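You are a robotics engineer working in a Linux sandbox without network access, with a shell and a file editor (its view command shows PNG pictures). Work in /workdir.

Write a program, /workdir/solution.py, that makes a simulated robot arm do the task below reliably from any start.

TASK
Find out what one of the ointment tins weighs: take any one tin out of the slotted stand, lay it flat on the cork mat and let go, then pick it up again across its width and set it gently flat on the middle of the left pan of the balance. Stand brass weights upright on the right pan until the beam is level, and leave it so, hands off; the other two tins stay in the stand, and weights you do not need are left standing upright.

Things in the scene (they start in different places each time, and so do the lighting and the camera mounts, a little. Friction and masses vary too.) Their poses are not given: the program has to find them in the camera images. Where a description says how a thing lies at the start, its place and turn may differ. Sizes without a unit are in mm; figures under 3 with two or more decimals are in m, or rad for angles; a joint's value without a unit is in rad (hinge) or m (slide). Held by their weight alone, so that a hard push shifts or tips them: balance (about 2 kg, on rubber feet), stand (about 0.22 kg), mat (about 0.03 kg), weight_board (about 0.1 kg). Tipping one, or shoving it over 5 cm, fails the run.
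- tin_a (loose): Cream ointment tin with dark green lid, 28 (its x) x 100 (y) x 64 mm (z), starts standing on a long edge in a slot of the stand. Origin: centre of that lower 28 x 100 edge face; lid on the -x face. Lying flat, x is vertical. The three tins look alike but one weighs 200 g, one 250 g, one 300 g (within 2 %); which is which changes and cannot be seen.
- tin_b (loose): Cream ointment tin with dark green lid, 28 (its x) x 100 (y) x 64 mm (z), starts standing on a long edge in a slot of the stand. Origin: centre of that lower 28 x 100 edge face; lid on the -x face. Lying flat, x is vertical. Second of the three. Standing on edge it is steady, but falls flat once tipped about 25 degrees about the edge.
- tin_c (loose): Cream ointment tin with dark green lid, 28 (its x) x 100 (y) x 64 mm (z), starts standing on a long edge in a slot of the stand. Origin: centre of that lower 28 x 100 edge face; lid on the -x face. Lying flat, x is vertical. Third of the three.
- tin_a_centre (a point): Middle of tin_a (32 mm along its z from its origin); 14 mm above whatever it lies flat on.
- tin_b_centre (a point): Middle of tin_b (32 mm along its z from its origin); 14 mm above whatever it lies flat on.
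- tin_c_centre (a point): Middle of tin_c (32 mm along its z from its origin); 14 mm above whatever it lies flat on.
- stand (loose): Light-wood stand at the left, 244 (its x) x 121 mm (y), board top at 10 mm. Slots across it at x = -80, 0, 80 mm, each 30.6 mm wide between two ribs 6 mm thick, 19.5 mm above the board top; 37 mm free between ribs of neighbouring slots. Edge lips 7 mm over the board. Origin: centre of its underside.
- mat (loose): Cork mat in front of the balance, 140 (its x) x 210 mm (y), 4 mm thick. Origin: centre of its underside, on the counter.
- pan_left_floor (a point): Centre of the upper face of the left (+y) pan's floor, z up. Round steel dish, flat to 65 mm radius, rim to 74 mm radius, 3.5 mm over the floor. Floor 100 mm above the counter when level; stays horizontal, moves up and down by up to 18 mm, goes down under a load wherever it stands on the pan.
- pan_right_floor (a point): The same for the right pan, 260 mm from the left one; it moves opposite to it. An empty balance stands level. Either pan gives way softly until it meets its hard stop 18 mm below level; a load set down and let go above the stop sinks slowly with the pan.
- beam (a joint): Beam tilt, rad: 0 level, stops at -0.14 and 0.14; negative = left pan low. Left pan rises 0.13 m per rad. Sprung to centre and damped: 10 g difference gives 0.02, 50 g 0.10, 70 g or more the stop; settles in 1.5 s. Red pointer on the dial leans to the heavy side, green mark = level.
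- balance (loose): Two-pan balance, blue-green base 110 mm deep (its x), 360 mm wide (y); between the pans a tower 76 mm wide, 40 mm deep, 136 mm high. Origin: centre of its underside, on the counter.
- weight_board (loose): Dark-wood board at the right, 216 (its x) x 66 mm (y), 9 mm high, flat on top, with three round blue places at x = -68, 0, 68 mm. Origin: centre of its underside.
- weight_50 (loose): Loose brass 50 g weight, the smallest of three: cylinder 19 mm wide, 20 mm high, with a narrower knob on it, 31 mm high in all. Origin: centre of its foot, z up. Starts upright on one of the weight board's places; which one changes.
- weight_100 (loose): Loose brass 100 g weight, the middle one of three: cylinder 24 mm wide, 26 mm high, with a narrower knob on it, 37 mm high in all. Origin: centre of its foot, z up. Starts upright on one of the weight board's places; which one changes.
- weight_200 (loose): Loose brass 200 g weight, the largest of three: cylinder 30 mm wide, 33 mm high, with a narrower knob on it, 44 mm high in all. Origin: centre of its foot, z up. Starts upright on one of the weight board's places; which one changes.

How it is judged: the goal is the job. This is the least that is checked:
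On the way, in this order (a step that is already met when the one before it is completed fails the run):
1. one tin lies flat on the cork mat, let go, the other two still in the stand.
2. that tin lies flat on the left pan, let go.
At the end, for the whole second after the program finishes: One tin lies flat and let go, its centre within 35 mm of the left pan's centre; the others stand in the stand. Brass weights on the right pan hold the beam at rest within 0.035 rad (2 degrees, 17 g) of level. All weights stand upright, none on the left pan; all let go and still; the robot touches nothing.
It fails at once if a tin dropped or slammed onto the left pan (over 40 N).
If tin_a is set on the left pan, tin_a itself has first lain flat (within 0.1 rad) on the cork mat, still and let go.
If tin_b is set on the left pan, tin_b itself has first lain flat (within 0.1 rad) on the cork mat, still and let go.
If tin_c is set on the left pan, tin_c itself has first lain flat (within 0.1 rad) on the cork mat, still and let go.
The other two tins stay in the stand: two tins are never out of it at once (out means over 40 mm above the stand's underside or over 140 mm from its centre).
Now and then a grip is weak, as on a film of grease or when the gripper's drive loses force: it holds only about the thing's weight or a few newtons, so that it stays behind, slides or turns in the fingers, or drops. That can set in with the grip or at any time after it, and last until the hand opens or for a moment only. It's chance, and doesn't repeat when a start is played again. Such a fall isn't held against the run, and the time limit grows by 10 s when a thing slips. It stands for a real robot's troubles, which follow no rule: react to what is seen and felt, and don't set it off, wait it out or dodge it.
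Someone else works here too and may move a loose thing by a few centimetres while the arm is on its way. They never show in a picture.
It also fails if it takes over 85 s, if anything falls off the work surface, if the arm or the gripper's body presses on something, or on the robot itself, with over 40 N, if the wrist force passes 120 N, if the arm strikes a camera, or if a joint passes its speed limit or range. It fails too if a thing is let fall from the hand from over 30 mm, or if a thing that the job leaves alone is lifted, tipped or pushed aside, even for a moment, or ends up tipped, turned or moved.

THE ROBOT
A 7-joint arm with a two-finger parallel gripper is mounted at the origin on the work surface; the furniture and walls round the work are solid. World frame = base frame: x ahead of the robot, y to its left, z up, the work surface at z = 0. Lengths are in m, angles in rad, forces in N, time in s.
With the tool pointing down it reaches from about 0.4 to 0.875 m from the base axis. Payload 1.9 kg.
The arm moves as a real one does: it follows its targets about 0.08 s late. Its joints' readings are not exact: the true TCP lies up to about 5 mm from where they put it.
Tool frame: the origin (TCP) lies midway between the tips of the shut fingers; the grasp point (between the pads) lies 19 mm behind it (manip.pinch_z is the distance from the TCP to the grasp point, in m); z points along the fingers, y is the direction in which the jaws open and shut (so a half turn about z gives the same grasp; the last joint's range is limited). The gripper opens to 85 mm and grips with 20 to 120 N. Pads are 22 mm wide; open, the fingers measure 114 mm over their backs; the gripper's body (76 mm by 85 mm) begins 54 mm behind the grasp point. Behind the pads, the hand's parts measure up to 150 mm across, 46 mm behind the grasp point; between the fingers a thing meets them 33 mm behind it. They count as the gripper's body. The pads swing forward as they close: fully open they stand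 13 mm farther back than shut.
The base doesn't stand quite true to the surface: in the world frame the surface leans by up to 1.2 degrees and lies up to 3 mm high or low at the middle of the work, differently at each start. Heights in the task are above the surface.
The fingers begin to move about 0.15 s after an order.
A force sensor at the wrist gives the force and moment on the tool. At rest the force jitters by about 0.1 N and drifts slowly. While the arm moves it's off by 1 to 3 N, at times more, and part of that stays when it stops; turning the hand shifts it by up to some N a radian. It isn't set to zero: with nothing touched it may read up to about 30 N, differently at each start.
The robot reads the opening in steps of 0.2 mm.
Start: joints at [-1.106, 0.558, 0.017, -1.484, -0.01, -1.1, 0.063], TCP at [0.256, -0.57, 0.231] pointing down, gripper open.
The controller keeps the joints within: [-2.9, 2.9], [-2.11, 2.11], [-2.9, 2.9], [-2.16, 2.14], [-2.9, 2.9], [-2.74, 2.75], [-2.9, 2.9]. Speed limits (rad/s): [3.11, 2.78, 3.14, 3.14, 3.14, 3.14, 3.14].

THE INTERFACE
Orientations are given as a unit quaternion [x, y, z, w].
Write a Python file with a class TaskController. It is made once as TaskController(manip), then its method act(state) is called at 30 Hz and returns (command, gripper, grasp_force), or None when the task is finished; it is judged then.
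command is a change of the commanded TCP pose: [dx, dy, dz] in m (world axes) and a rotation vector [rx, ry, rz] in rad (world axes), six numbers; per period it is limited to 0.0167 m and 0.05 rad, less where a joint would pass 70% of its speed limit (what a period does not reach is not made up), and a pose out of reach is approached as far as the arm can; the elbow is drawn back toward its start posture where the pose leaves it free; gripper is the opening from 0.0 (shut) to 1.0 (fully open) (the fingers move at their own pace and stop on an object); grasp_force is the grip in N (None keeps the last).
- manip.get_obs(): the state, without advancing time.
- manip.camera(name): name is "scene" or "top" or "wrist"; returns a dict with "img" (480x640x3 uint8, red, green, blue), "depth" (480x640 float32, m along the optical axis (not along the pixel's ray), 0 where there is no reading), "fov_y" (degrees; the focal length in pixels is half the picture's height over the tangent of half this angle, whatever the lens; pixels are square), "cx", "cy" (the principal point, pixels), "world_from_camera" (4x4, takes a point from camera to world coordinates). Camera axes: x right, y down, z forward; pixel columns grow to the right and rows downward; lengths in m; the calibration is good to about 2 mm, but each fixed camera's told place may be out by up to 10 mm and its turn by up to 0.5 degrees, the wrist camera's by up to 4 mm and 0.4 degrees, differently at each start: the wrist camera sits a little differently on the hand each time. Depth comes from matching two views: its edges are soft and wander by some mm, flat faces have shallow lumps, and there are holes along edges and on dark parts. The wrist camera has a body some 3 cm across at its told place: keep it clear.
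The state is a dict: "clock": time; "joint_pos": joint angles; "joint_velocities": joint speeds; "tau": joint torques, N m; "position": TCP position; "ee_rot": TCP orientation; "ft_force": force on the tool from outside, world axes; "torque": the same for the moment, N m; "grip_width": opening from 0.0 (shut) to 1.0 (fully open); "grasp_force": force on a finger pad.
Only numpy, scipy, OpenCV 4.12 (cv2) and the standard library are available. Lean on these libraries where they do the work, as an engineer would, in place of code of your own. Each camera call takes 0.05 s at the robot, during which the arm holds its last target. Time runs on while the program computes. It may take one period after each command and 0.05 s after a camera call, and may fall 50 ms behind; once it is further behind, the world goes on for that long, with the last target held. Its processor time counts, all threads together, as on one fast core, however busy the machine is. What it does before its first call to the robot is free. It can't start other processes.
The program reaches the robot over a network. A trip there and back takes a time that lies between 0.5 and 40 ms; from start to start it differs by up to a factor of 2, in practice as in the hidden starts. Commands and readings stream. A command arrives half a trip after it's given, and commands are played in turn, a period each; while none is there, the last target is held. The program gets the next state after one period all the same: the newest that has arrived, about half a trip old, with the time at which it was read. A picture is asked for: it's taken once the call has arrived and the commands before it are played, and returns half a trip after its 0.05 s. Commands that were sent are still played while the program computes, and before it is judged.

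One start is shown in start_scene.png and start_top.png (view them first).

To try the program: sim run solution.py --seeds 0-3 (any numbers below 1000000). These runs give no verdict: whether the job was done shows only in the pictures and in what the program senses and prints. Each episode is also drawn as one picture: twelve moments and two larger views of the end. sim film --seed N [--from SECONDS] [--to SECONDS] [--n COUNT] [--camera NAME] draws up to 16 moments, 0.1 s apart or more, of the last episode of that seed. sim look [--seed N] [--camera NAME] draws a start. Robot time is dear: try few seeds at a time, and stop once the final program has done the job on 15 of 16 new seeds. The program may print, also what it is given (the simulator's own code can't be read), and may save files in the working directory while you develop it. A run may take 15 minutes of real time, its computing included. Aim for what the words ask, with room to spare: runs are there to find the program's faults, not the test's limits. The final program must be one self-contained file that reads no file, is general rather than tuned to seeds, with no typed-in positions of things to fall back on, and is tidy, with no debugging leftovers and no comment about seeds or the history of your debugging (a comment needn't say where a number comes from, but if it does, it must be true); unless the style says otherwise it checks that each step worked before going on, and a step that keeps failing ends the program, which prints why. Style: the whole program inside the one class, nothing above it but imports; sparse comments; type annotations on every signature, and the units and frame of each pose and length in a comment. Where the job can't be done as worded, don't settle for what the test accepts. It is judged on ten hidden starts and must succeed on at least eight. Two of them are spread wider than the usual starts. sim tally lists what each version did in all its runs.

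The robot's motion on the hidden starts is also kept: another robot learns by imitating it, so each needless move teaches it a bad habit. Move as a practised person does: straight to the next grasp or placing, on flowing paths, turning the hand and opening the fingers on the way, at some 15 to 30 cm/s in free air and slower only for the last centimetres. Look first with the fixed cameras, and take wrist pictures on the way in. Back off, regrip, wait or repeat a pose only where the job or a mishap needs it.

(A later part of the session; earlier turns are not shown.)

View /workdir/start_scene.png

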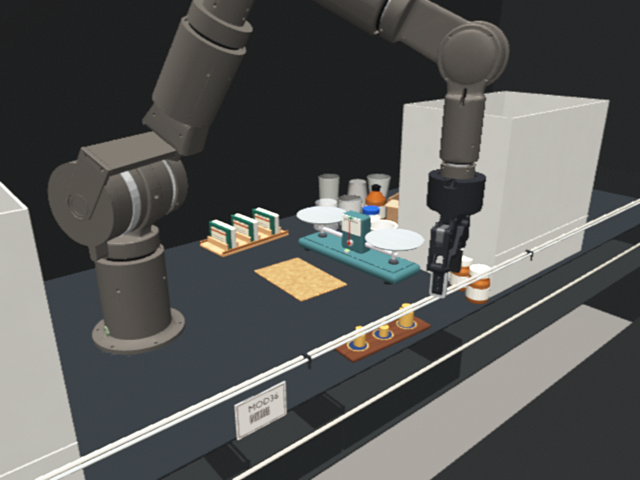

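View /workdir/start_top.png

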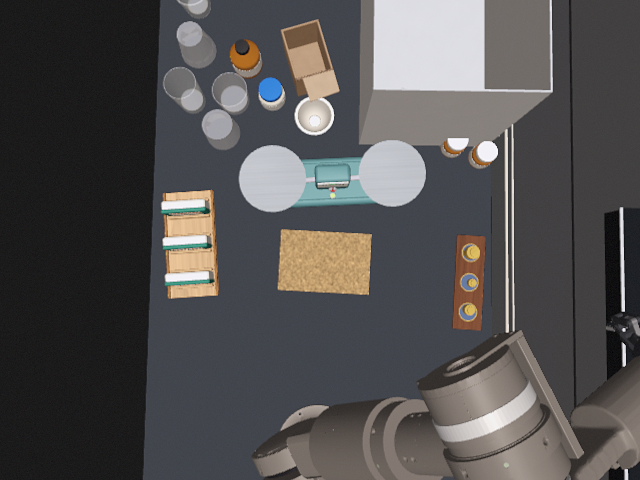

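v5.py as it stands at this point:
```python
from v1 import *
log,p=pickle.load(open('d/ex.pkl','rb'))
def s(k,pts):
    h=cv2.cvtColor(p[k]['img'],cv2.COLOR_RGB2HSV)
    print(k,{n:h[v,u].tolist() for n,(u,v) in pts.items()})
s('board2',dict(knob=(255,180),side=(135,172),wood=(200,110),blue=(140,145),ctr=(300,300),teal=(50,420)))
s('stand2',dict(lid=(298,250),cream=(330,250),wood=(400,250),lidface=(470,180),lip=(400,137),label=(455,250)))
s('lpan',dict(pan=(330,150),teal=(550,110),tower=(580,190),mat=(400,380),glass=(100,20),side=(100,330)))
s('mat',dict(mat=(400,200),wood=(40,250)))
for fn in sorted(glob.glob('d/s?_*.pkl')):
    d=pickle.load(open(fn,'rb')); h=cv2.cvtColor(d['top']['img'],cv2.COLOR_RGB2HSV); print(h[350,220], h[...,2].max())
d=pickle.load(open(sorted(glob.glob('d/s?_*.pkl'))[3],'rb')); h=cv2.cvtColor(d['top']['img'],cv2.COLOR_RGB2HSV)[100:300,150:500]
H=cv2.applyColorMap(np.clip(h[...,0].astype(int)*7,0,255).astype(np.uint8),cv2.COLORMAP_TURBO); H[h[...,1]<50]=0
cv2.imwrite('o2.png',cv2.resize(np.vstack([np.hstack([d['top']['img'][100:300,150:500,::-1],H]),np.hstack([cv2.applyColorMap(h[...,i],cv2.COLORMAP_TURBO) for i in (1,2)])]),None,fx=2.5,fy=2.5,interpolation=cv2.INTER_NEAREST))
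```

```bash
cd /workdir; cat > solution.py <<'E'
from collections import deque
from itertools import product
from types import SimpleNamespace as Record
from typing import Any, Callable, Generator, Optional, Sequence

import cv2
import numpy as np
from scipy.optimize import least_squares
from scipy.spatial import ConvexHull
from scipy.spatial.distance import cdist
from scipy.spatial.transform import Rotation


class TaskController:
    """Weighs one ointment tin on the two-pan balance.

    Lengths are in m, angles in rad, forces in N, masses in g. Points and directions are in the
    world frame unless a comment says otherwise; a height is measured from the counter.
    A pose is the TCP's [x, y, z, tilt about x, tilt about y, yaw]; tilt 0 points the tool down.
    A thing has `base` (centre of its underside as it would stand), `up` (unit vector from there),
    `yaw` (of its long side), `size` (long, across, tall) and `mass` (0 for the tin).
    """

    class Mishap(Exception):
        """A step went wrong and may be tried again."""

    class GiveUp(Exception):
        """The job cannot be finished."""

    PERIOD = 1 / 30  # s
    FAST, APPROACH, SLOW, GENTLE = 0.28, 0.18, 0.08, 0.04  # m/s
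    TURN_RATE = 1.15  # rad/s
    JAW_RATE = 0.06  # m/s, of an opening that is part of a path
    STROKE = 0.085  # m
    GRIP = 50.0  # N
    TRIES = 6

    TIN = (0.100, 0.064, 0.028)  # m: length, width, thickness
    MAT = (0.140, 0.210, 0.004)  # m
    BOARD = (0.216, 0.066, 0.009)  # m
    WEIGHTS = {50: (0.019, 0.031), 100: (0.024, 0.037), 200: (0.030, 0.044)}  # g: diameter, height (m)
    PAN_RADIUS, PAN_LEVEL, PAN_TRAVEL = 0.074, 0.100, 0.0182  # m
    PAN_RISE = 0.00026  # m per g of imbalance
    LEAN = 0.66  # rad, well past the angle at which a tin on edge goes over

    def __init__(self, manip: Any) -> None:
        cv2.setNumThreads(1)
        self.manip = manip
        self.script = self._job()
        self.state: dict = {}
        self.plane = np.zeros(3)  # counter: z = plane . (x, y, 1), m
        self.eye_shift = np.zeros(3)  # true minus told place of the wrist camera, tool frame, m
        self.mount = np.eye(4)  # told pose of the tool in the wrist camera's frame, m
        self.rays: dict = {}
        self.held: Optional[Record] = None
        self.forces: deque = deque(maxlen=8)  # N

    def act(self, state: dict) -> Optional[tuple]:
        self.state = state
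        try:
            return next(self.script, None)
        except (self.GiveUp, self.Mishap) as why:
            print(f"Stopped: {why}.")
            return None

    # ------------------------------------------------------------------ the job

    def _job(self) -> Generator:
        self._hold_here(self.STROKE)
        self._calibrate_wrist()
        tin = self._survey()
        yield from self._load_tin(tin)
        yield from self._counterweigh()

    def _load_tin(self, tin: Record) -> Generator:
        """Stand -> flat on the mat -> left pan; each pass acts on how the tin is seen to lie."""
        slot, rested = tin.base, False
        for _ in range(self.TRIES + 2):
            try:
                yield from self._reach(tin)
                if self._in_stand(tin):
                    slot = tin.base
                flat = tin.size[2] == self.TIN[2]
                rested = rested or (flat and self._on_mat(tin))
                yield from self._grasp(tin)
                if not flat:
                    yield from self._lay_down(tin)
                elif not rested:
                    yield from self._place(tin, self._see_mat, [np.zeros(3)], 0.0005)
                else:
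                    yield from self._place(tin, lambda view: self._see_pan(view, 0), [np.zeros(3)], 0.010)
                    self._set_tilt(self.PAN_TRAVEL)
                    self._update(tin, self._look())
                    if tin.size[2] == self.TIN[2] and self._apart(tin.base, self.pans[0]) < 0.018:
                        return
            except self.Mishap as why:
                print(f"Tin: {why}.")
                yield from self._search(tin, lambda t: not self._in_stand(t) or self._apart(t.base, slot) < 0.04)
        raise self.GiveUp("the tin could not be brought onto the left pan")

    def _counterweigh(self) -> Generator:
        loads = {200: {200}, 250: {200, 50}, 300: {200, 100}}
        on_pan, guess = set(), 200
        for _ in range(self.TRIES):
            for mass in on_pan - loads[guess]:
                yield from self._move_weight(self.weights[mass], False)
            for mass in loads[guess] - on_pan:
                yield from self._move_weight(self.weights[mass], True)
            on_pan = loads[guess]
            rise = yield from self._read_beam()
            if abs(rise) < 0.0035:
                print(f"The beam is level: the tin weighs {guess} g.")
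                return
            excess = 100 * np.sign(rise) if abs(rise) > self.PAN_TRAVEL - 0.0022 else rise / self.PAN_RISE
            guess = min(loads, key=lambda total: abs(total - guess - excess))
        raise self.GiveUp("no set of weights levels the beam")

    def _move_weight(self, weight: Record, to_pan: bool) -> Generator:
        """Stands a weight on the right pan, or back where it came from."""
        for _ in range(self.TRIES):
            try:
                yield from self._reach(weight)
                if weight.home is None:
                    weight.home = weight.base
                yield from self._grasp(weight)
                if to_pan:
                    outward = self._unit((self.pans[1] - self.pans[0]) * (1, 1, 0))
                    front = np.cross(outward, (0, 0, 1))
                    spots = [0.020 * front + side * outward for side in (-0.024, 0.026)]
                    spots = spots[:1] if weight.mass == 200 else spots[::-1]
                    yield from self._place(weight, lambda view: self._see_pan(view, 1), spots, 0.003)
                else:
                    yield from self._place(weight, lambda view: weight.home, [np.zeros(3)], 0.0005)
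                self._update(weight, self._look())
            except self.Mishap as why:
                print(f"{weight.mass} g weight: {why}.")
                yield from self._search(weight, lambda _: True)
            site, room = (self.pans[1], 0.050) if to_pan else (weight.home, 0.020)
            if weight.up[2] > 0.9 and self._apart(weight.base, site) < room:
                return
        raise self.GiveUp(f"the {weight.mass} g weight could not be stood in its place")

    def _read_beam(self) -> Generator:
        """Returns how far the right pan rests above level (m)."""
        yield from self._settle()
        last = np.inf
        for _ in range(12):
            floor = self._see_pan(self._look(), 1)
            rise = self._height(floor) - self.PAN_LEVEL
            if abs(rise - last) < 0.0006:
                return rise
            last = rise
            yield from self._wait(0.2)
        raise self.GiveUp("the beam does not come to rest")

    # ------------------------------------------------------------------ handling

    def _reach(self, thing: Record) -> Generator:
        """Brings the open fingers just over a thing, following it in wrist pictures."""
        jaws = min(thing.size[1] + 0.026, self.STROKE)
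        self._set_jaws(jaws)
        thing.grasp = self._plan_grasp(thing, None)
        planned = None
        if self._apart(self.ref, thing.grasp) > 0.06:
            yield from self._travel(self._backed(thing.grasp, 0.13))
        else:
            yield from self._follow([self._backed(thing.grasp, self._standoff(thing) + 0.01)], self.APPROACH)
            yield from self._settle(0.0)
        for _ in range(self.TRIES):
            before, aimed = thing.base, thing.grasp
            view = self._look()
            self._update(thing, view)
            self._set_jaws(min(thing.size[1] + 0.026, self.STROKE))
            if planned is None or self._apart(thing.base, planned) > 0.008:
                thing.grasp, planned = self._plan_grasp(thing, view), thing.base
            else:
                thing.grasp = aimed + np.r_[thing.base - before, 0, 0, 0]
            near = self._backed(thing.grasp, self._standoff(thing))
            back = (thing.grasp[:3] - self.ref[:3]) @ self._matrix(thing.grasp)[:, 2]
            in_line = self._backed(thing.grasp, back)
            astray = max(np.linalg.norm(in_line[:3] - self.ref[:3]), 0.05 * np.abs(in_line - self.ref[:6])[3:].max())
            if back < self._standoff(thing) + 0.02 and astray < 0.005:
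                return
            over = self._backed(thing.grasp, max(back - 0.03, self._standoff(thing)))
            yield from self._follow([over, near], self.APPROACH)
        raise self.Mishap("it does not stay put")

    def _grasp(self, thing: Record) -> Generator:
        """Closes on a thing and lifts it clear, checking that it comes along."""
        grasp, jaws = thing.grasp, self.ref[6]
        near = self._backed(grasp, self._standoff(thing))
        if (yield from self._lower([self._backed(grasp, self._standoff(thing) - 0.012), grasp], self.SLOW, 10.0)):
            yield from self._follow([near], self.APPROACH)
            raise self.Mishap("the fingers met something on the way down")
        self._set_jaws(0.0)
        widths: deque = deque(maxlen=3)
        for tick in range(40):
            yield from self._step()
            widths.append(self._width())
            if tick > 6 and np.ptp(widths) < 0.0005 and widths[-1] < jaws - 0.004:
                break
        if abs(self._width() - thing.size[1]) > 0.004:
            why = f"the fingers closed to {1000 * self._width():.0f} mm"
            yield from self._release(jaws)
            yield from self._follow([near], self.APPROACH)
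            raise self.Mishap(why)
        tool = self._matrix(grasp)
        up = tool.T @ thing.up
        reach = 0.05 if thing.mass else 0.046 + thing.size[1] / 2
        # base: tool frame, m; pitch: of the hand about the jaw axis with the thing upright, rad
        self.held = Record(thing=thing, base=tool.T @ (thing.base - self.state["position"]) * (1, 0, 1),
                           pitch=np.arctan2(up[0], -up[2]), reach=reach)
        yield from self._follow([self._backed(grasp, 0.055)], 0.12)
        if self._see_held(self._look()) > 0.007:
            self._hold_here()
            self.held = None
            yield from self._lower([grasp], self.SLOW, 6.0)
            yield from self._release(jaws)
            yield from self._follow([near], self.APPROACH)
            raise self.Mishap("it slides in the fingers")

    def _lay_down(self, tin: Record) -> Generator:
        """Sets the tin's edge on the mat, leaning, and lets it down on the lower finger."""
        tall, jaws = tin.size[2], self.STROKE - 0.005

        def path(yaw: float) -> list:
            """Poses at touchdown, with the tin down, and with the finger clear of it."""
            up = self._up()
            fall = self._attitude(up, yaw, 0.0)[:, 1]
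            leaning = np.cos(self.LEAN) * up + np.sin(self.LEAN) * fall
            tool = self._attitude(leaning, yaw, self.held.pitch)
            pivot = self.mat - fall * tall / 2 - 0.0005 * up
            start = pivot - tool[:, 1] * self.TIN[2] / 2 - tool @ self.held.base
            tip = pivot + tool[:, 0] * ((start - pivot) @ tool[:, 0]) + fall * tall + 0.010 * up
            down = tip - tool[:, 1] * jaws / 2 + tool[:, 2] * self._retraction(jaws)
            return [self._pose(p, tool) for p in (start, down, down + 0.010 * fall + 0.002 * up)]

        yaws = np.arctan2(self.mat[1], self.mat[0]) + np.radians(np.arange(-20, 41, 10))
        liking = 0.5 * np.abs(yaws - yaws[3])
        yaw = yaws[self._best([path(y)[2] for y in yaws], liking, jaws, self._obstacles(tin, True))]
        yield from self._travel(path(yaw)[0] + (0, 0, 0.045, 0, 0, 0))
        view = self._look()
        self._see_mat(view)
        self._see_held(view)
        start, down, clear = path(yaw)
        yield from self._touch_down(start)
        self.held = None
        self._set_jaws(self.TIN[2] - 0.002)
        yield from self._follow([np.r_[down, jaws], np.r_[clear, self.STROKE]], self.GENTLE)
        tin.base, tin.up, tin.yaw, tin.size = self.mat, self._up(), yaw + (tall > 0.08) * np.pi / 2, self.TIN

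    def _place(self, thing: Record, locate: Callable, spots: Sequence[np.ndarray], sink: float) -> Generator:
        """Stands the held thing on one of `spots` (offsets from the located site, m), `sink` m deep."""
        def pose(point: np.ndarray, yaw: float) -> np.ndarray:
            tool = self._attitude(self._up(), yaw, self.held.pitch)
            return self._pose(point - (0, 0, sink) - tool @ self.held.base, tool)

        site, jaws = locate(None), min(thing.size[1] + 0.018, self.STROKE)
        options = list(product(range(len(spots)), self.ref[5] + np.radians(np.arange(-180, 180, 15))))
        obstacles = self._obstacles(thing, True)
        obstacles = obstacles[obstacles[:, 2] > site[2] + 0.012]
        poses = [pose(site + spots[k], yaw) for k, yaw in options]
        liking = [0.3 * k + 0.3 * abs(p[5] - self.ref[5]) for (k, _), p in zip(options, poses)]
        k, yaw = options[self._best(poses, liking, jaws, obstacles)]
        yield from self._travel(pose(site + spots[k], yaw) + (0, 0, 0.025 + sink, 0, 0, 0))
        for _ in range(3):
            if self._apart(self.state["position"], self.ref) > 0.04:
                yield from self._wait(0.1)
        view = self._look()
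        site = locate(view)
        self._see_held(view)
        goal = pose(site + spots[k], yaw)
        yield from self._touch_down(goal, 0.006 + sink)
        thing.base, thing.up = site + spots[k], self._up()
        if not thing.mass:
            thing.yaw = yaw
        yield from self._release(jaws)
        yield from self._follow([self._backed(goal, 0.075)], self.APPROACH)

    def _touch_down(self, goal: np.ndarray, slow: float = 0.008) -> Generator:
        """Lowers the held thing to `goal` (pose), the last `slow` m gently."""
        over = goal.copy()
        over[2] = max(self.ref[2] - 0.012, goal[2] + slow)
        yield from self._follow([over, goal + (0, 0, slow, 0, 0, 0)], self.SLOW * 1.3)
        yield from self._lower([goal], self.GENTLE, 7.0)

    def _release(self, jaws: float) -> Generator:
        self.held = None
        self._set_jaws(jaws)
        free = min(self._width() + 0.006, jaws - 0.002)
        for _ in range(30):
            if self._width() > free:
                return
            yield from self._step()
        raise self.GiveUp("the fingers do not open")

    def _search(self, thing: Record, plausible: Callable) -> Generator:
        """Finds a thing again: from where the hand is, then from higher up round about."""
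        self.held = None
        self._set_jaws(min(thing.size[1] + 0.026, self.STROKE))
        yield from self._wait(0.3)
        for rise, shift in ((None, 0.0), (0.20, 0.0), (0.27, 0.0), (0.27, 0.2), (0.27, -0.2)):
            if rise:
                spot = thing.base[:2] + (0, shift)
                spot *= np.clip(np.linalg.norm(spot) - 0.04, 0.44, 0.55) / np.linalg.norm(spot)
                yaw = self.ref[5] if rise < 0.25 else np.arctan2(spot[1], spot[0]) - 0.5
                yield from self._travel(np.r_[spot, self._ground(spot) + rise, 0, 0, yaw])
                yield from self._settle()
            for _ in range(4):
                before = thing.base
                try:
                    self._update(thing, self._look(), 0.4, plausible)
                except self.Mishap:
                    break
                if self._apart(thing.base, before) < 0.005:
                    return
                yield from self._wait(0.15)
        raise self.GiveUp(f"the {f'{thing.mass} g weight' if thing.mass else 'tin'} is nowhere to be seen")

    # ------------------------------------------------------------------ planning

    def _plan_grasp(self, thing: Record, view: Optional[Record]) -> np.ndarray:
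        """The grasp pose with the most room round the hand for the least turning."""
        up, lying = thing.up, thing.up[2] < 0.5
        prefer = self.ref[5]
        if lying:
            # Slanted halfway between the weight's axis and the vertical, so that it can be stood up.
            up, tip = self._up(), thing.base + 0.012 * thing.up + (0, 0, 0.001)
            options = [(thing.yaw + turn, sign * pitch) for turn, sign in ((0, -1), (np.pi, 1))
                       for pitch in (0.6, 0.78)]
        elif thing.mass:
            tip = thing.base + 0.006 * up
            prefer = np.arctan2(*(self.pans[1] - self.pans[0])[1::-1])
            options = list(product(prefer + np.radians(np.arange(-90, 91, 18)), (0, -0.2, 0.2, -0.4, 0.4)))
        else:
            on_edge = thing.size[2] > self.TIN[2]
            tip = thing.base + (thing.size[2] - 0.030 if on_edge else 0.007) * up
            if on_edge:
                prefer = thing.lid_up_yaw
            options = list(product((thing.yaw, thing.yaw + np.pi), (0, -0.1, 0.1, -0.2, 0.2, -0.35, 0.35)))
        poses, liking = [], []
        for yaw, pitch in options:
            tool = self._attitude(up, yaw, pitch)
            corner = 0 if lying else 0.006 * abs(pitch) * up
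            poses.append(self._pose(tip + corner + tool[:, 2] * self._retraction(thing.size[1]), tool))
            liking.append(0.4 * abs(self._wrap(yaw - prefer)) + 2.0 * abs(pitch)
                          + (0.15 * abs(poses[-1][5] - self.ref[5]) if view else 0))
        obstacles = self._obstacles(thing, True)
        if view:
            seen = view.points[::3, ::3][~view.hand[::3, ::3] & (view.height[::3, ::3] > 0.015)]
            obstacles = np.vstack([obstacles, seen])
        local = (obstacles - thing.base) @ self._attitude(thing.up, thing.yaw, 0.0)
        own = (np.abs(local + (0, 0, thing.size[2] / 2)) < np.array(thing.size) / 2 + 0.009).all(axis=1)
        obstacles = obstacles[~own & (obstacles[:, 2] > thing.base[2] + 0.012)]
        return poses[self._best(poses, liking, self.ref[6], obstacles)]

    def _best(self, poses: list, liking: Sequence[float], jaws: float, obstacles: np.ndarray) -> int:
        """Index of the pose that best trades its given cost against clearance and the arm's range."""
        tip = -self._retraction(jaws)
        # Hand parts, each running back along the tool: centre x, half x, half y, front z (tool frame, m).
        parts = [(0, 0.011, jaws / 2 + 0.008, tip), (0, 0.014, jaws / 2 + 0.015, tip - 0.012),
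                 (0, 0.020, jaws / 2 + 0.022, tip - 0.033), (0, 0.020, max(jaws / 2 + 0.033, 0.068), tip - 0.044),
                 (0, 0.039, 0.043, -0.073), (0, 0.050, 0.050, -0.140), (0.075, 0.022, 0.040, -0.120)]
        poses = np.array(poses)
        near = obstacles[cdist(obstacles[:, :2], poses[:1, :2])[:, 0] < 0.12 + 0.5 * obstacles[:, 2]]
        cells = np.floor(near / 0.007).astype(np.int64) @ (1, 1000, 1000000)
        near = np.vstack([near[np.unique(cells, return_index=True)[1]], (0, 0, -1)]).astype(np.float32)
        tools = np.array([self._matrix(p) for p in poses], np.float32)
        x, y, z = np.transpose((near - poses[:, None, :3].astype(np.float32)) @ tools, (2, 0, 1))
        cost = np.array(liking, float)
        for centre, half_x, half_y, front in parts:
            gap = np.maximum(np.maximum(np.abs(x - centre) - half_x, np.abs(y) - half_y), z - front).min(axis=1)
            cost += (np.maximum(0.016 - gap, 0) / 0.010) ** 2
        wrists = poses[:, :2] - 0.32 * tools[:, :2, 2]
        cost += 25 * np.maximum(0.45 - np.linalg.norm(wrists, axis=1), 0)
        cost += 20 * np.maximum(np.abs(poses[:, 5] - np.arctan2(poses[:, 1], poses[:, 0])) - 2.3, 0)
        return int(np.argmin(cost))

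    def _obstacles(self, handled: Optional[Record], walls: bool) -> np.ndarray:
        """Points on the tops of the balance, the other tins and weights, and optionally the walls."""
        turn = np.linspace(0, 2 * np.pi, 36, endpoint=False)
        ring = np.c_[np.cos(turn), np.sin(turn), 0 * turn]
        points = [pan + radius * ring + (0, 0, 0.004) for pan in self.pans for radius in (0.035, self.PAN_RADIUS)]
        along = self._unit((self.pans[1] - self.pans[0]) * (1, 1, 0))
        tower = self._at_height(self.pans.mean(axis=0), 0.136)
        points += [[tower + a * along + b * np.cross(along, (0, 0, 1))]
                   for a, b in product(np.linspace(-0.038, 0.038, 5), (-0.025, 0.025))]
        points += [w.base + w.size[2] * w.up + w.size[1] / 2 * ring[::3]
                   for w in self.weights.values() if w is not handled]
        points.append(self.stand)
        return np.vstack(points + [self.walls] * walls)

    def _travel(self, goal: np.ndarray) -> Generator:
        """Moves to `goal` (pose), or as near above it as is clear, round walls and over the rest."""
        line = np.linspace(self.ref[:6], goal, 25)
        gaps = cdist(line[:, :2], self.walls[:, :2])
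        k, wall = np.unravel_index(gaps.argmin(), gaps.shape)
        room = min(0.14, gaps[0].min(), gaps[-1].min())
        if gaps[k, wall] < room - 0.005:
            away = (line[k, :2] - self.walls[wall, :2]) * (room / max(gaps[k, wall], 0.01) - 1)
            line[:, :2] += np.interp(np.arange(25), (0, k, 24), (0, 1, 0))[:, None] * away
        reach, hang = 0.05, 0.0  # m: radius of the load and its depth under the TCP
        if self.held:
            reach, hang = self.held.reach, max(self.held.base[2], 0) + 0.01 * (not self.held.thing.mass)
        tops = self._obstacles(self.held.thing if self.held else None, False)
        gaps = cdist(line[:, :2], tops[:, :2])
        floor = tops[:, 2] + 0.02 + np.where(gaps < reach, hang, np.where(gaps < 0.09, -0.04, -1))
        profile = np.c_[np.arange(25), np.maximum(line[:, 2], floor.max(axis=1))]
        crest = np.sort(ConvexHull(np.vstack([profile, (0, -1), (24, -1)])).vertices)[:-2]
        line[:, 2] = np.interp(profile[:, 0], *profile[crest].T)
        yield from self._follow(line, self.FAST)

    def _standoff(self, thing: Record) -> float:
        """Distance back from the grasp at which the fingertips are still over the thing (m)."""
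        top = thing.size[2] if thing.up[2] > 0.5 else thing.size[1] / 2
        return thing.base[2] + top + 0.018 - thing.grasp[2]

    # ------------------------------------------------------------------ motion

    def _step(self) -> Generator:
        """One period: sends the moving average of the reference, which rounds corners and stops."""
        self.window.append(self.ref.copy())
        target = np.mean(self.window, axis=0)
        turn = Rotation.from_matrix(self._matrix(target) @ self._matrix(self.trail[-1]).T).as_rotvec()
        command = np.r_[target[:3] - self.trail[-1][:3], turn] + self._drift()
        self.trail.append(target)
        yield command, target[6] / self.STROKE, self.GRIP
        self.forces.append(self.state["ft_force"])
        if self.held and self._width() < 0.007:
            thing, self.held = self.held.thing, None
            self._hold_here()
            if self._apart(self.ref, thing.base) > 0.05:
                thing.base = self._at_height(self.ref, 0.0)
            raise self.Mishap("it slipped out of the fingers")

    def _drift(self) -> np.ndarray:
        """Correction (m, rad) for the part of past commands that the arm did not carry out."""
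        trail = np.array(self.trail)
        tool = Rotation.from_quat(self.state["ee_rot"]).as_matrix()
        errors = trail[:-2, :6] - self._pose(self.state["position"], tool)
        errors[:, 5] = self._wrap(errors[:, 5])
        scale = np.array([1, 1, 1, 0.2, 0.2, 0.2])
        sizes = np.linalg.norm(errors * scale, axis=1)
        slack = 0.0015 + 0.2 * np.linalg.norm((trail[-1, :6] - trail[0, :6]) * scale)
        return 0.1 * errors[sizes.argmin()] * max(1 - slack / max(sizes.min(), 1e-9), 0)

    def _ticks(self, path: Sequence[np.ndarray], speed: float) -> np.ndarray:
        """Per-period references along poses (each optionally with a jaw opening, m) at `speed` m/s."""
        points = np.array([self.ref] + [np.r_[p, self.ref[6]][:7] for p in path])
        moves = np.diff(points, axis=0)
        spans = np.max([np.linalg.norm(moves[:, :3], axis=1) / speed, np.abs(moves[:, 6]) / self.JAW_RATE,
                        np.linalg.norm(moves[:, 3:6], axis=1) / self.TURN_RATE], axis=0)
        times = np.r_[0, np.cumsum(spans + 1e-6)]
        clock = np.linspace(0, times[-1], int(np.ceil(times[-1] / self.PERIOD)) + 1)[1:]
        return np.transpose([np.interp(clock, times, column) for column in points.T])

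    def _follow(self, path: Sequence[np.ndarray], speed: float) -> Generator:
        for self.ref in self._ticks(path, speed):
            yield from self._step()

    def _lower(self, path: Sequence[np.ndarray], speed: float, limit: float) -> Generator:
        """Follows a path down to rest; stops short, and returns True, if it meets `limit` N."""
        free = np.median(self.forces, axis=0)[2]
        ticks = self._ticks(path, speed)
        for self.ref in np.vstack([ticks] + [ticks[-1:]] * (self.window.maxlen + 1)):
            yield from self._step()
            if min(self.forces[-1][2], self.forces[-2][2]) - free > limit:
                self._hold_here()
                return self.ref[2] > ticks[-1, 2] + 0.004
        return False

    def _settle(self, extra: float = 0.1) -> Generator:
        yield from self._wait(self.window.maxlen * self.PERIOD + extra)

    def _wait(self, seconds: float) -> Generator:
        for _ in range(round(seconds / self.PERIOD)):
            yield from self._step()

    def _hold_here(self, jaws: Optional[float] = None) -> None:
        """Drops the rest of the move and makes the measured pose the reference."""
        pose = self._pose(self.state["position"], Rotation.from_quat(self.state["ee_rot"]).as_matrix())
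        if jaws is not None:
            self.ref = np.r_[pose, jaws]
            self.window = deque([self.ref] * 9, maxlen=9)
            self.trail = deque([self.ref] * 8, maxlen=8)
            return
        self.ref = np.r_[pose, self.ref[6]]
        for age in range(1, self.window.maxlen + 1):
            self.window[-age] = self.ref + (self.trail[-1] - self.ref) * (age <= 0)

    def _set_jaws(self, opening: float) -> None:
        self.ref = np.r_[self.ref[:6], opening]
        self.window = deque((np.r_[p[:6], opening] for p in self.window), maxlen=self.window.maxlen)

    def _width(self) -> float:
        return self.state["grip_width"] * self.STROKE

    # ------------------------------------------------------------------ geometry

    @staticmethod
    def _unit(vector: np.ndarray) -> np.ndarray:
        return vector / np.linalg.norm(vector)

    @staticmethod
    def _wrap(angle: Any) -> Any:
        return (angle + np.pi) % (2 * np.pi) - np.pi

    @staticmethod
    def _apart(a: np.ndarray, b: np.ndarray) -> float:
        """Horizontal distance between two points or poses (m)."""
        return float(np.hypot(a[0] - b[0], a[1] - b[1]))

    @staticmethod
    def _tilt(up: np.ndarray) -> np.ndarray:
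        """Rotation vector of the shortest turn from the z axis to `up`."""
        return np.array([-up[1], up[0], 0.0]) * np.arccos(np.clip(up[2], -1, 1)) / max(np.hypot(*up[:2]), 1e-9)

    @staticmethod
    def _matrix(pose: np.ndarray) -> np.ndarray:
        """The tool's axes at a pose, as columns."""
        c, s = np.cos(pose[5]), np.sin(pose[5])
        return cv2.Rodrigues(np.array([pose[3], pose[4], 0.0]))[0] @ [[c, s, 0], [s, -c, 0], [0, 0, -1]]

    def _attitude(self, up: np.ndarray, yaw: float, pitch: float) -> np.ndarray:
        """The tool's axes when it points against `up` and is then pitched about the jaw axis."""
        return self._matrix(np.r_[0, 0, 0, self._tilt(up)[:2], yaw]) @ cv2.Rodrigues(np.array([0.0, pitch, 0.0]))[0]

    def _pose(self, point: np.ndarray, tool: np.ndarray) -> np.ndarray:
        """Its yaw lies within a half turn of the point's bearing, as the last joint requires."""
        tilt = self._tilt(-tool[:, 2])
        x = cv2.Rodrigues(-tilt)[0] @ tool[:, 0]
        bearing = np.arctan2(point[1], point[0])
        return np.r_[point, tilt[:2], bearing + self._wrap(np.arctan2(x[1], x[0]) - bearing)]

    def _backed(self, pose: np.ndarray, distance: float) -> np.ndarray:
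        return pose - np.r_[distance * self._matrix(pose)[:, 2], 0, 0, 0]

    def _retraction(self, opening: float) -> float:
        """How far the fingertips stand behind the TCP at an opening (m)."""
        return 0.013 * (opening / self.STROKE) ** 2.4

    def _ground(self, point: np.ndarray) -> float:
        return float(self.plane @ (point[0], point[1], 1))

    def _height(self, point: np.ndarray) -> float:
        return point[2] - self._ground(point)

    def _at_height(self, point: np.ndarray, height: float) -> np.ndarray:
        return np.array([point[0], point[1], self._ground(point) + height])

    def _up(self) -> np.ndarray:
        return self._unit(np.r_[-self.plane[:2], 1])

    def _set_tilt(self, rise: float) -> None:
        """Notes that the right pan stands `rise` m above level, and the left as far below."""
        self.pans = np.array([self._at_height(pan, self.PAN_LEVEL + sign * rise)
                              for pan, sign in zip(self.pans, (-1, 1))])

    def _in_stand(self, tin: Record) -> bool:
        return tin.size[2] == self.TIN[1] and tin.up[2] > 0.99 and 0.006 < self._height(tin.base) < 0.015 \
            and cdist([tin.base[:2]], self.stand[:, :2]).min() < 0.12

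    def _on_mat(self, tin: Record) -> bool:
        offset = (tin.base - self.mat) @ self._attitude(self._up(), self.mat_yaw, 0.0)
        return tin.up @ self._up() > 0.998 and bool((np.abs(offset[:2]) < np.array(self.MAT[:2]) / 2 - 0.04).all())

    # ------------------------------------------------------------------ perception

    def _calibrate_wrist(self) -> None:
        """Finds the wrist camera's true place on the hand from the outlines of the open pads."""
        shot = self.manip.camera("wrist")
        tool = np.eye(4)
        tool[:3, :3], tool[:3, 3] = self._matrix(self.ref), self.ref[:3]
        self.mount = np.linalg.inv(shot["world_from_camera"]) @ tool
        light = np.log(cv2.GaussianBlur(cv2.cvtColor(shot["img"], cv2.COLOR_RGB2GRAY), (0, 0), 1) + np.float32(10))
        focal = 240 / np.tan(np.radians(shot["fov_y"]) / 2)
        edges, outward = [], []  # tool frame, m
        for side in (-1, 1):
            face, rim = side * 0.0426, side * 0.0441
            for start, end, normal in (((-0.007, face, -0.013), (0.007, face, -0.013), (0, 0, 1)),
                                       ((0.011, rim, -0.017), (0.011, rim, -0.045), (0, side, 0)),
                                       ((-0.011, face, -0.017), (-0.011, face, -0.030), (-1, 0, 0))):
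                edges.append(np.linspace(start, end, 8))
                outward.append(np.tile(normal, (8, 1)) * 0.0012)
        edges, outward = np.vstack(edges), np.vstack(outward)

        def brightness(points: np.ndarray) -> np.ndarray:
            x, y, z = cv2.split(cv2.transform(points.astype(np.float32), self.mount[:3]))
            return cv2.remap(light, x / z * float(focal) + float(shot["cx"]), y / z * float(focal) + float(shot["cy"]),
                             cv2.INTER_LINEAR, borderMode=cv2.BORDER_REPLICATE)

        for step, count in ((0.001, 6), (0.00025, 4)):
            shifts = self.eye_shift + step * np.array(list(product(range(-count, count + 1), repeat=3)))
            points = edges - shifts[:, None]
            contrast = brightness(points + outward) - brightness(points - outward)
            self.eye_shift = shifts[np.sqrt(np.maximum(contrast, 0)).sum(axis=1).argmax()]

    def _look(self, camera: str = "wrist") -> Record:
        """Takes a picture as per-pixel points, heights and colours, and refits the counter to it."""
        shot = self.manip.camera(camera)
        stride = 2 if camera == "wrist" else 1
        if camera not in self.rays:
            focal = 240 / np.tan(np.radians(shot["fov_y"]) / 2)
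            v, u = np.mgrid[:480:stride, :640:stride]
            self.rays[camera] = np.dstack([(u - shot["cx"]) / focal, (v - shot["cy"]) / focal,
                                           np.ones(u.shape)]).astype(np.float32)
        frame = np.array(shot["world_from_camera"], float)
        view = Record(tool=frame @ self.mount)
        if camera == "wrist":
            frame[:3, 3] += view.tool[:3, :3] @ self.eye_shift
        depth = cv2.medianBlur(np.ascontiguousarray(shot["depth"][::stride, ::stride]), 3)
        depth[depth == 0] = np.nan
        view.eye, view.rays = frame[:3, 3], cv2.transform(self.rays[camera], frame[:3, :3])
        view.points = cv2.transform(self.rays[camera] * depth[..., None], frame[:3])
        view.hue, view.sat, view.val = cv2.split(
            cv2.cvtColor(np.ascontiguousarray(shot["img"][::stride, ::stride]), cv2.COLOR_RGB2HSV))
        view.warm = (view.hue < 38) & (view.sat > 50)
        view.green = (view.hue > 70) & (view.hue < 93) & (view.sat > 125)
        self._fit_counter(view.points[::4, ::4][view.sat[::4, ::4] < 70], 0.003 if camera == "wrist" else 0.01)
        view.height = cv2.transform(view.points, np.array([[*-self.plane[:2], 1, -self.plane[2]]]))
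        if camera == "wrist":
            view.local = cv2.transform(view.points, np.linalg.inv(view.tool)[:3])  # tool frame
            x, y, z = cv2.split(np.abs(view.local[..., :2])) + (view.local[..., 2],)
            half = self._width() / 2
            view.fingers = (x < 0.028) & (y < half + 0.04) & (z < 0.003) & ((y > half + 0.001) | (z < -0.048))
            view.hand = self._grown(view.fingers, 5)
        return view

    def _fit_counter(self, points: np.ndarray, band: float) -> None:
        points = points[np.isfinite(points[:, 2])].astype(float)
        design, plane = np.c_[points[:, :2], np.ones(len(points))], self.plane.copy()
        for limit in (0.03, 2 * band, band):
            error = points[:, 2] - design @ plane
            keep = np.abs(error) < limit
            if keep.sum() < 150:
                return
            if limit == 0.03:
                plane[2] += np.median(error[keep])
                continue
            rows = design[keep]
            plane += np.linalg.solve(rows.T @ rows + np.diag([0.3, 0.3, 0]), rows.T @ error[keep])
        self.plane = plane

    @staticmethod
    def _grown(mask: np.ndarray, pixels: int) -> np.ndarray:
        return cv2.dilate(mask.astype(np.uint8), np.ones((2 * pixels + 1,) * 2, np.uint8)) > 0

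    @staticmethod
    def _blobs(mask: np.ndarray, least: int) -> list:
        """Masks of the connected regions with at least `least` pixels, largest first."""
        _, labels, stats, _ = cv2.connectedComponentsWithStats(mask.astype(np.uint8), connectivity=4)
        areas = stats[:, cv2.CC_STAT_AREA]
        return [labels == k for k in np.argsort(-areas) if k and areas[k] >= least]

    @staticmethod
    def _cast(view: Record, mask: np.ndarray, point: np.ndarray, normal: np.ndarray) -> np.ndarray:
        """Where the rays of the masked pixels meet a plane."""
        rays = view.rays[mask]
        return view.eye + rays * ((point - view.eye) @ normal / (rays @ normal))[:, None]

    @staticmethod
    def _rectangle(points: np.ndarray) -> Record:
        """Smallest rectangle round the points' x and y: centre, sides (m), yaw of the long side."""
        centre, sides, angle = cv2.minAreaRect(points[:, :2].astype(np.float32))
        return Record(centre=np.array(centre), long=max(sides), short=min(sides),
                      yaw=np.radians(angle + 90 * (sides[0] < sides[1])))

    def _survey(self) -> Record:
        """Locates everything roughly in the top picture and returns the tin to take."""
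        view = self._look("top")
        up = self._up()

        def outline(mask: np.ndarray, height: float) -> Record:
            box = self._rectangle(self._cast(view, mask, self._at_height(np.zeros(2), height), up))
            box.centre = self._at_height(box.centre, height)
            return box

        def core(mask: np.ndarray, radius: float, height: float) -> list:
            pixel = np.linalg.norm(view.rays[0, 1] - view.rays[0, 0]) * (self._height(view.eye) - height)
            return self._blobs(cv2.distanceTransform(mask.astype(np.uint8), cv2.DIST_L2, 5) * pixel > radius, 10)

        height = cv2.inpaint(np.nan_to_num(view.height), np.isnan(view.height).astype(np.uint8), 1, cv2.INPAINT_NS) \
            if False else view.height
        mats = core(view.warm & ~(height > 0.03), 0.048, 0.0)
        pans = core((view.sat < 60) & ~(np.abs(height - self.PAN_LEVEL) > 0.025) & (view.val > 110), 0.048, 0.1)
        pans = [b for b in pans if np.isfinite(height[b]).mean() > 0.9]
        if not mats or len(pans) < 2:
            raise self.GiveUp("the mat or the balance is not in the top picture")
        mat = outline(mats[0], self.MAT[2])
        self.mat, self.mat_yaw = mat.centre, mat.yaw + np.pi / 2
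        self.pans = np.array(sorted((outline(b, self.PAN_LEVEL).centre for b in pans[:2]), key=lambda p: -p[1]))

        pale = (view.sat < 50) & (view.val > 0.85 * np.median(view.val[pans[0]]))
        tins = [outline(b, 0.074) for b in self._blobs(pale & ~(np.abs(height - 0.06) > 0.04), 150)
                if (self._grown(b, 3) & view.green).sum() > 20]
        tins = [t for t in tins if abs(t.long - self.TIN[0]) < 0.015 and t.short < 0.04]
        wood = view.warm & (view.val < 0.8 * np.median(view.val[mats[0]])) & ~(height > 0.04)
        boards = [outline(b, self.BOARD[2]) for b in self._blobs(wood, 600)]
        boards = [b for b in boards if abs(b.long - self.BOARD[0]) < 0.04 and abs(b.short - self.BOARD[1]) < 0.02]
        if len(tins) < 2 or not boards:
            raise self.GiveUp("the tins or the weights are not in the top picture")

        board = boards[0]
        brass = self._cast(view, view.warm & ~wood & (view.hue > 17), self._at_height(board.centre, 0.025), up)
        along = np.array([np.cos(board.yaw), np.sin(board.yaw), 0])
        places = sorted((board.centre + x * along for x in (-0.068, 0, 0.068)),
                        key=lambda p: (cdist([p[:2]], brass[:, :2]) < 0.03).sum())
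        self.weights = {mass: Record(mass=mass, base=place, up=up, yaw=0.0, size=(wide, wide, tall), home=None)
                        for place, (mass, (wide, tall)) in zip(places, self.WEIGHTS.items())}

        tins.sort(key=lambda t: np.linalg.norm(t.centre))
        self.stand = np.vstack([t.centre + np.linspace(-0.05, 0.05, 6)[:, None] * (np.cos(t.yaw), np.sin(t.yaw), 0)
                                for t in tins[1:]])
        tall = view.points[::3, ::3][(height[::3, ::3] > 0.2) & (height[::3, ::3] < 0.5)]
        self.walls = np.vstack([tall[tall[:, 0] > self.mat[0]], (0, 0, 0.3)])
        first, behind = tins[0], tins[1].centre - tins[0].centre
        return Record(mass=0, base=first.centre - self.TIN[1] * up, up=up, yaw=first.yaw,
                      size=(self.TIN[0], self.TIN[2], self.TIN[1]), lid_up_yaw=np.arctan2(behind[0], -behind[1]))

    def _update(self, thing: Record, view: Record, within: float = 0.07,
                plausible: Callable = lambda _: True) -> None:
        """Replaces what is known of a thing with the nearest sighting of it, at most `within` m off."""
        seen = self._see_weights(view) if thing.mass else self._see_tins(view, self._up())
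        seen = [s for s in seen if s.mass == thing.mass and plausible(s) and self._apart(s.base, thing.base) < within]
        if not seen:
            raise self.Mishap("it is not where it was expected")
        vars(thing).update(vars(min(seen, key=lambda s: self._apart(s.base, thing.base))))

    def _span(self, inside: np.ndarray, beyond: np.ndarray, size: Sequence[float]) -> np.ndarray:
        """Centre of a partly hidden rectangle from points on it and points seen past it (own axes, m)."""
        low, high = np.percentile(inside, (0.3, 99.7), axis=0)
        centre = (low + high) / 2
        for axis, other in ((0, 1), (1, 0)):
            if high[axis] - low[axis] < size[axis] - 0.005:
                line = beyond[(beyond[:, other] > low[other]) & (beyond[:, other] < high[other]), axis]
                below, above = ((np.abs(line - end) < 0.005).sum() for end in (low[axis] - 0.005, high[axis] + 0.005))
                lowest, highest = high[axis] - size[axis] / 2, low[axis] + size[axis] / 2
                centre[axis] = np.clip(0, lowest, highest) if max(below, above) < 10 else \
                    highest if below > above else lowest
        return centre

    def _see_tins(self, view: Record, up: np.ndarray) -> list:
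        """Tins found by the faces they turn roughly toward `up`."""
        smooth = cv2.blur(np.nan_to_num(view.points), (3, 3))
        normals = np.cross(cv2.Sobel(smooth, -1, 0, 1), cv2.Sobel(smooth, -1, 1, 0))
        facing = (normals @ up.astype(np.float32)) ** 2 > 0.6 * np.einsum("ijk,ijk->ij", normals, normals)
        wooden = view.warm & (view.hue > 9) & (view.sat > 75)
        usable = (view.height > 0.018) & ~view.fingers & ~wooden
        tins = []
        for blob in self._blobs(facing & usable, 300)[:6]:
            points = view.points[blob][::5].astype(float)
            for limit in (0.004, 0.002, 0.002):
                centre = points.mean(axis=0)
                normal = np.linalg.eigh(np.cov(points.T))[1][:, 0]
                off = np.abs((points - centre) @ normal)
                points = points[off < max(limit, np.median(off))]
            normal *= np.sign(normal @ up)
            if normal @ up > 0.997:
                normal = up
            rise = cv2.transform(view.points, np.r_[normal, -centre @ normal][None])
            around = self._grown(blob, 4)
            face = self._blobs(around & usable & (np.abs(rise) < 0.0035), 250)
            if not face:
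                continue
            level = cv2.Rodrigues(self._tilt(normal))[0]
            flat = ((self._cast(view, face[0], centre, normal) - centre) @ level)[:, :2]
            hull = cv2.convexHull(flat.astype(np.float32))
            box = self._rectangle(hull[:, 0])
            length, width, thickness = self.TIN
            if box.short > 0.045:
                size = self.TIN
            else:
                on_end = box.long < 0.072 and self._height(centre) > 0.092 and not self.held
                size = (width, thickness, length) if on_end else (length, thickness, width)
            if self.held and self._apart(centre, view.tool[:3, 3]) < 0.06:
                size = self.held.thing.size
                box.yaw = np.arctan2(*(view.tool[:3, 0] @ level)[1::-1])
            elif not (0.6 * size[0] < box.long < size[0] + 0.012 and abs(box.short - size[1]) < 0.009
                      and cv2.contourArea(hull) > 0.83 * box.long * box.short):
                continue
            axes = level @ Rotation.from_euler("z", box.yaw).as_matrix()[:, :2]
            past = self._cast(view, self._grown(blob, 16) & (rise < -0.005), centre, normal)
            middle = self._span(flat @ level[:, :2].T @ axes, (past - centre) @ axes, size)
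            tins.append(Record(mass=0, base=centre + axes @ middle - size[2] * normal, up=normal, yaw=box.yaw,
                               size=size))
        return tins

    def _see_weights(self, view: Record) -> list:
        """Brass weights, upright or lying, told apart by their sizes."""
        brass = (view.hue > 17) & (view.hue < 38) & (view.sat > 40)
        up, weights = self._up(), []
        for blob in self._blobs(brass & (view.height > 0.014) & ~view.fingers, 40)[:8]:
            heights, points = view.height[blob], view.points[blob]
            top = np.percentile(heights, 97)
            centre = points[heights > top - 0.005].mean(axis=0).astype(float)
            round_about = self._grown(blob, 14) & ~self._grown(blob, 6) & ~view.hand & (view.height < top - 0.012)
            if round_about.sum() < 20:
                continue
            support = np.percentile(view.height[round_about], 60)
            box = self._rectangle(points[heights > (top + support) / 2])
            measured = np.array([top - support, box.long, box.short])
            fits = {(mass, upright): np.linalg.norm((measured - sizes) * (1, 0.6, 0.6))
                    for mass, (wide, tall) in self.WEIGHTS.items()
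                    for upright, sizes in ((True, (tall, wide, wide)), (False, (wide, tall, wide)))}
            mass, upright = min(fits, key=fits.get)
            if fits[mass, upright] > 0.008:
                continue
            wide, tall = self.WEIGHTS[mass]
            weight = Record(mass=mass, base=self._at_height(centre, support), up=up, yaw=0.0, size=(wide, wide, tall))
            if not upright:
                # The knob is the thinner end, so the outline's centroid lies toward the foot.
                outline = self._cast(view, brass & self._grown(blob, 4), self._at_height(centre, support + wide / 2), up)
                box = self._rectangle(outline)
                axis = np.array([np.cos(box.yaw), np.sin(box.yaw), 0])
                weight.up = axis * np.sign((box.centre - outline[:, :2].mean(axis=0)) @ axis[:2])
                weight.yaw = np.arctan2(weight.up[1], weight.up[0])
                weight.base = self._at_height(box.centre, support + wide / 2) - weight.up * tall / 2
            weights.append(weight)
        return weights

    def _see_held(self, view: Record) -> float:
        """Updates how the held thing sits in the hand and returns how far it has moved there (m)."""
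        held, tool, tcp = self.held, view.tool[:3, :3], view.tool[:3, 3]
        up = np.array([np.sin(held.pitch), 0, -np.cos(held.pitch)])  # tool frame
        if held.thing.mass:
            points = view.local[(view.hue > 17) & (view.hue < 38) & (view.sat > 40)] - held.base
            rise = points @ up
            rise = rise[(np.linalg.norm(points - rise[:, None] * up, axis=1) < 0.016) & (rise > -0.03)]
            if len(rise) < 30:
                return np.inf
            moved = held.thing.size[2] - np.percentile(rise, 97)
            held.base = held.base - moved * up * (moved > 0.003)
            return moved
        tins = [t for t in self._see_tins(view, tool @ up)
                if abs((t.base - tcp) @ tool[:, 1]) < 0.015 and self._apart(t.base, tcp) < 0.08]
        if not tins:
            return np.inf
        base, up = tool.T @ (tins[0].base - tcp) * (1, 0, 1), tool.T @ tins[0].up
        moved = np.linalg.norm((base - held.base) * (0.5, 0, 1))
        held.base, held.pitch = base, np.arctan2(up[0], -up[2])
        return moved

    def _see_mat(self, view: Optional[Record]) -> np.ndarray:
        """Centre of the mat's upper face, updated from the picture if there is one."""
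        cork = self._blobs(view.warm & (np.abs(view.height - self.MAT[2]) < 0.003), 1500) if view else []
        if cork:
            up = self._up()
            axes = self._attitude(up, self.mat_yaw, 0.0)[:, :2]
            centre = self._at_height(self.mat, self.MAT[2])
            inside = np.vstack([self._cast(view, part, centre, up)[::3] for part in cork])
            inside = inside[cdist(inside[:, :2], [centre[:2]])[:, 0] < 0.17]
            if len(inside) > 500:
                past = self._cast(view, ~view.warm & (view.height < 0.005), centre, up)[::3]
                self.mat = centre + axes @ self._span((inside - centre) @ axes, (past - centre) @ axes, self.MAT)
        return self.mat

    def _see_pan(self, view: Optional[Record], side: int) -> np.ndarray:
        """Centre of a pan's floor (0 left, 1 right), updated from the picture if there is one."""
        if view is None:
            return self.pans[side]
        guess = self.pans[side]
        spread = np.hypot(view.points[..., 0] - guess[0], view.points[..., 1] - guess[1])
        steel = (view.sat < 45) & (np.abs(view.height - self.PAN_LEVEL) < 0.027) & ~view.hand
        if (steel & (spread < 0.06)).sum() < 300:
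            raise self.GiveUp("a pan of the balance is not where it was seen before")
        floor = np.median(view.height[steel & (spread < 0.06)])
        dish = steel & (np.abs(view.height - floor) < 0.007) & (spread < 0.13)
        bright = (view.sat < 45) & (view.val > 0.75 * np.median(view.val[dish])) & self._grown(dish, 3)
        edge = bright & self._grown(~bright, 1) & self._grown(view.height < floor - 0.03, 3) & ~view.hand
        rim = self._cast(view, edge, self._at_height(guess, floor + 0.0035), self._up())[:, :2]
        centre = guess[:2]
        if len(rim) > 40:
            for scale in (0.01, 0.001):
                centre = least_squares(lambda c: np.linalg.norm(rim - c, axis=1) - self.PAN_RADIUS, centre,
                                       loss="cauchy", f_scale=scale, xtol=1e-4).x
        flat = dish & (np.hypot(view.points[..., 0] - centre[0], view.points[..., 1] - centre[1]) < 0.06)
        if flat.sum() > 200:
            floor = np.median(view.height[flat])
        self.pans[:, :2] += centre - guess[:2]
        self._set_tilt((floor - self.PAN_LEVEL) * (2 * side - 1))
        return self.pans[side]
E
cat > devtail.py <<'E'

import pickle, time, os, traceback
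_Base = TaskController
class _Manip:
    def __init__(s, m, c): s.m, s.c = m, c
    def camera(s, n):
        d = s.m.camera(n); s.c.shots.append((n, d, s.c.state)); s.c.t0 = time.process_time(); return d
class TaskController(_Base):
    def __init__(s, manip):
        s.shots=[]; s.log=[]; s.ev=[]; s.t0=None
        super().__init__(_Manip(manip, s))
        np.set_printoptions(precision=1, suppress=True, linewidth=200)
    def say(s,*a):
        t=' '.join(str(x) for x in ('%.2f'%s.state['clock'],'#%d'%(len(s.shots)-1))+a); s.ev.append(t)
        if VERBOSE: print(t)
    def act(s, st):
        try: r = super().act(st)
        except Exception: print(traceback.format_exc()); r=None
        if s.t0: s.ev.append('   cpu %.0f ms'%((time.process_time()-s.t0)*1000)); s.t0=None
        s.log.append((st, s.trail[-1].copy(), s.held is not None))
        if r is not None: r = s.inject(r)
        if r is None or (st['clock']>84 and not hasattr(s,'saved')):
            s.saved=1
            if r is None: s.manip.camera('wrist')
            name='d/r_%d_%d.pkl'%(time.time()%100000,os.getpid()); pickle.dump((s.shots,s.log,s.ev),open(name,'wb')); print(name)
        return r
    def inject(s,r): return r
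    def _calibrate_wrist(s): super()._calibrate_wrist(); s.say('eye',s.eye_shift*1000)
    def _survey(s):
        t=super()._survey(); s.say('mat',s.mat*1000,'pans',s.pans.ravel()*1000,'tin',t.base*1000,{m:(w.base*1000).round() for m,w in s.weights.items()}); return t
    def _update(s,t,*a,**k):
        super()._update(t,*a,**k); s.say('see',t.mass,t.base*1000,'h %.1f'%(s._height(t.base)*1000),'yaw %.1f'%np.degrees(t.yaw),'tilt %.1f'%np.degrees(np.arccos(min(1,t.up@s._up()))),t.size,'tcp',s.state['position']*1000)
    def _plan_grasp(s,t,v):
        g=super()._plan_grasp(t,v); s.say('plan',g[:3]*1000,np.degrees(g[3:])); return g
    def _see_held(s,v):
        m=super()._see_held(v); s.say('held moved %.1f'%(m*1000),s.held.base*1000,'pitch %.1f'%np.degrees(s.held.pitch),'w %.1f f %.1f'%(s._width()*1000,s.state['grasp_force'])); return m
    def _see_mat(s,v):
        m=super()._see_mat(v)
        if v: s.say('mat',m*1000)
        return m
    def _see_pan(s,v,k):
        m=super()._see_pan(v,k)
        if v: s.say('pan',k,m*1000,'h %.2f'%(s._height(m)*1000))
        return m
    def _lower(s,p,*a):
        f=np.median(s.forces,axis=0); r=yield from super()._lower(p,*a); s.say('lowered',r,'err',(s.state['position']-p[-1][:3])*1000,'dF',s.state['ft_force']-f,'att',np.degrees(p[-1][3:6])); return r
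VERBOSE=True
E
cat > off.py <<'E'
import pickle,glob,time,numpy as np
exec(open('solution.py').read()+open('devtail.py').read())
class M:
    def __init__(s,d): s.d=d
    def camera(s,n): return s.d[n]
if __name__=='__main__':
  for f in sorted(glob.glob('d/s?_*.pkl')):
    d=pickle.load(open(f,'rb')); c=TaskController(M(d)); c.state=d['st']; t=time.time(); c._hold_here(.085); c._calibrate_wrist(); t1=time.time(); tin=c._survey(); print(t1-t,time.time()-t1,len(c.walls),len(c.stand),np.degrees(tin.lid_up_yaw)); c._plan_grasp(tin,None)
  log,p=pickle.load(open('d/ex.pkl','rb'))
  m=M(dict(wrist=p['w0'],top=p['top'])); c=TaskController(m); c.state=p['w0']['st']; c._hold_here(.085); c._calibrate_wrist(); c._survey()
  for k in ['boardm','board','board2','rpan','rpan2','lpan','standm','stand','stand2','mat','mat2','mat3']:
    m.d['wrist']=p[k]; c.state=p[k]['st']; t=time.time(); v=c._look(); t1=time.time(); T=c._see_tins(v,c._up()); t2=time.time(); W=c._see_weights(v); t3=time.time()
    print(k,'ms',np.diff([t,t1,t2,t3])*1000)
    for x in T+W: print('   ',x.mass,x.base*1000,'h',round(c._height(x.base)*1000,1),round(np.degrees(x.yaw),1),x.size,x.up)
    t=time.time()
    if 'pan' in k: c._see_pan(v,int(k[0]=='r'))
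    if 'mat' in k: c._see_mat(v)
    print('   ',round((time.time()-t)*1000))
E
python3 off.py
```

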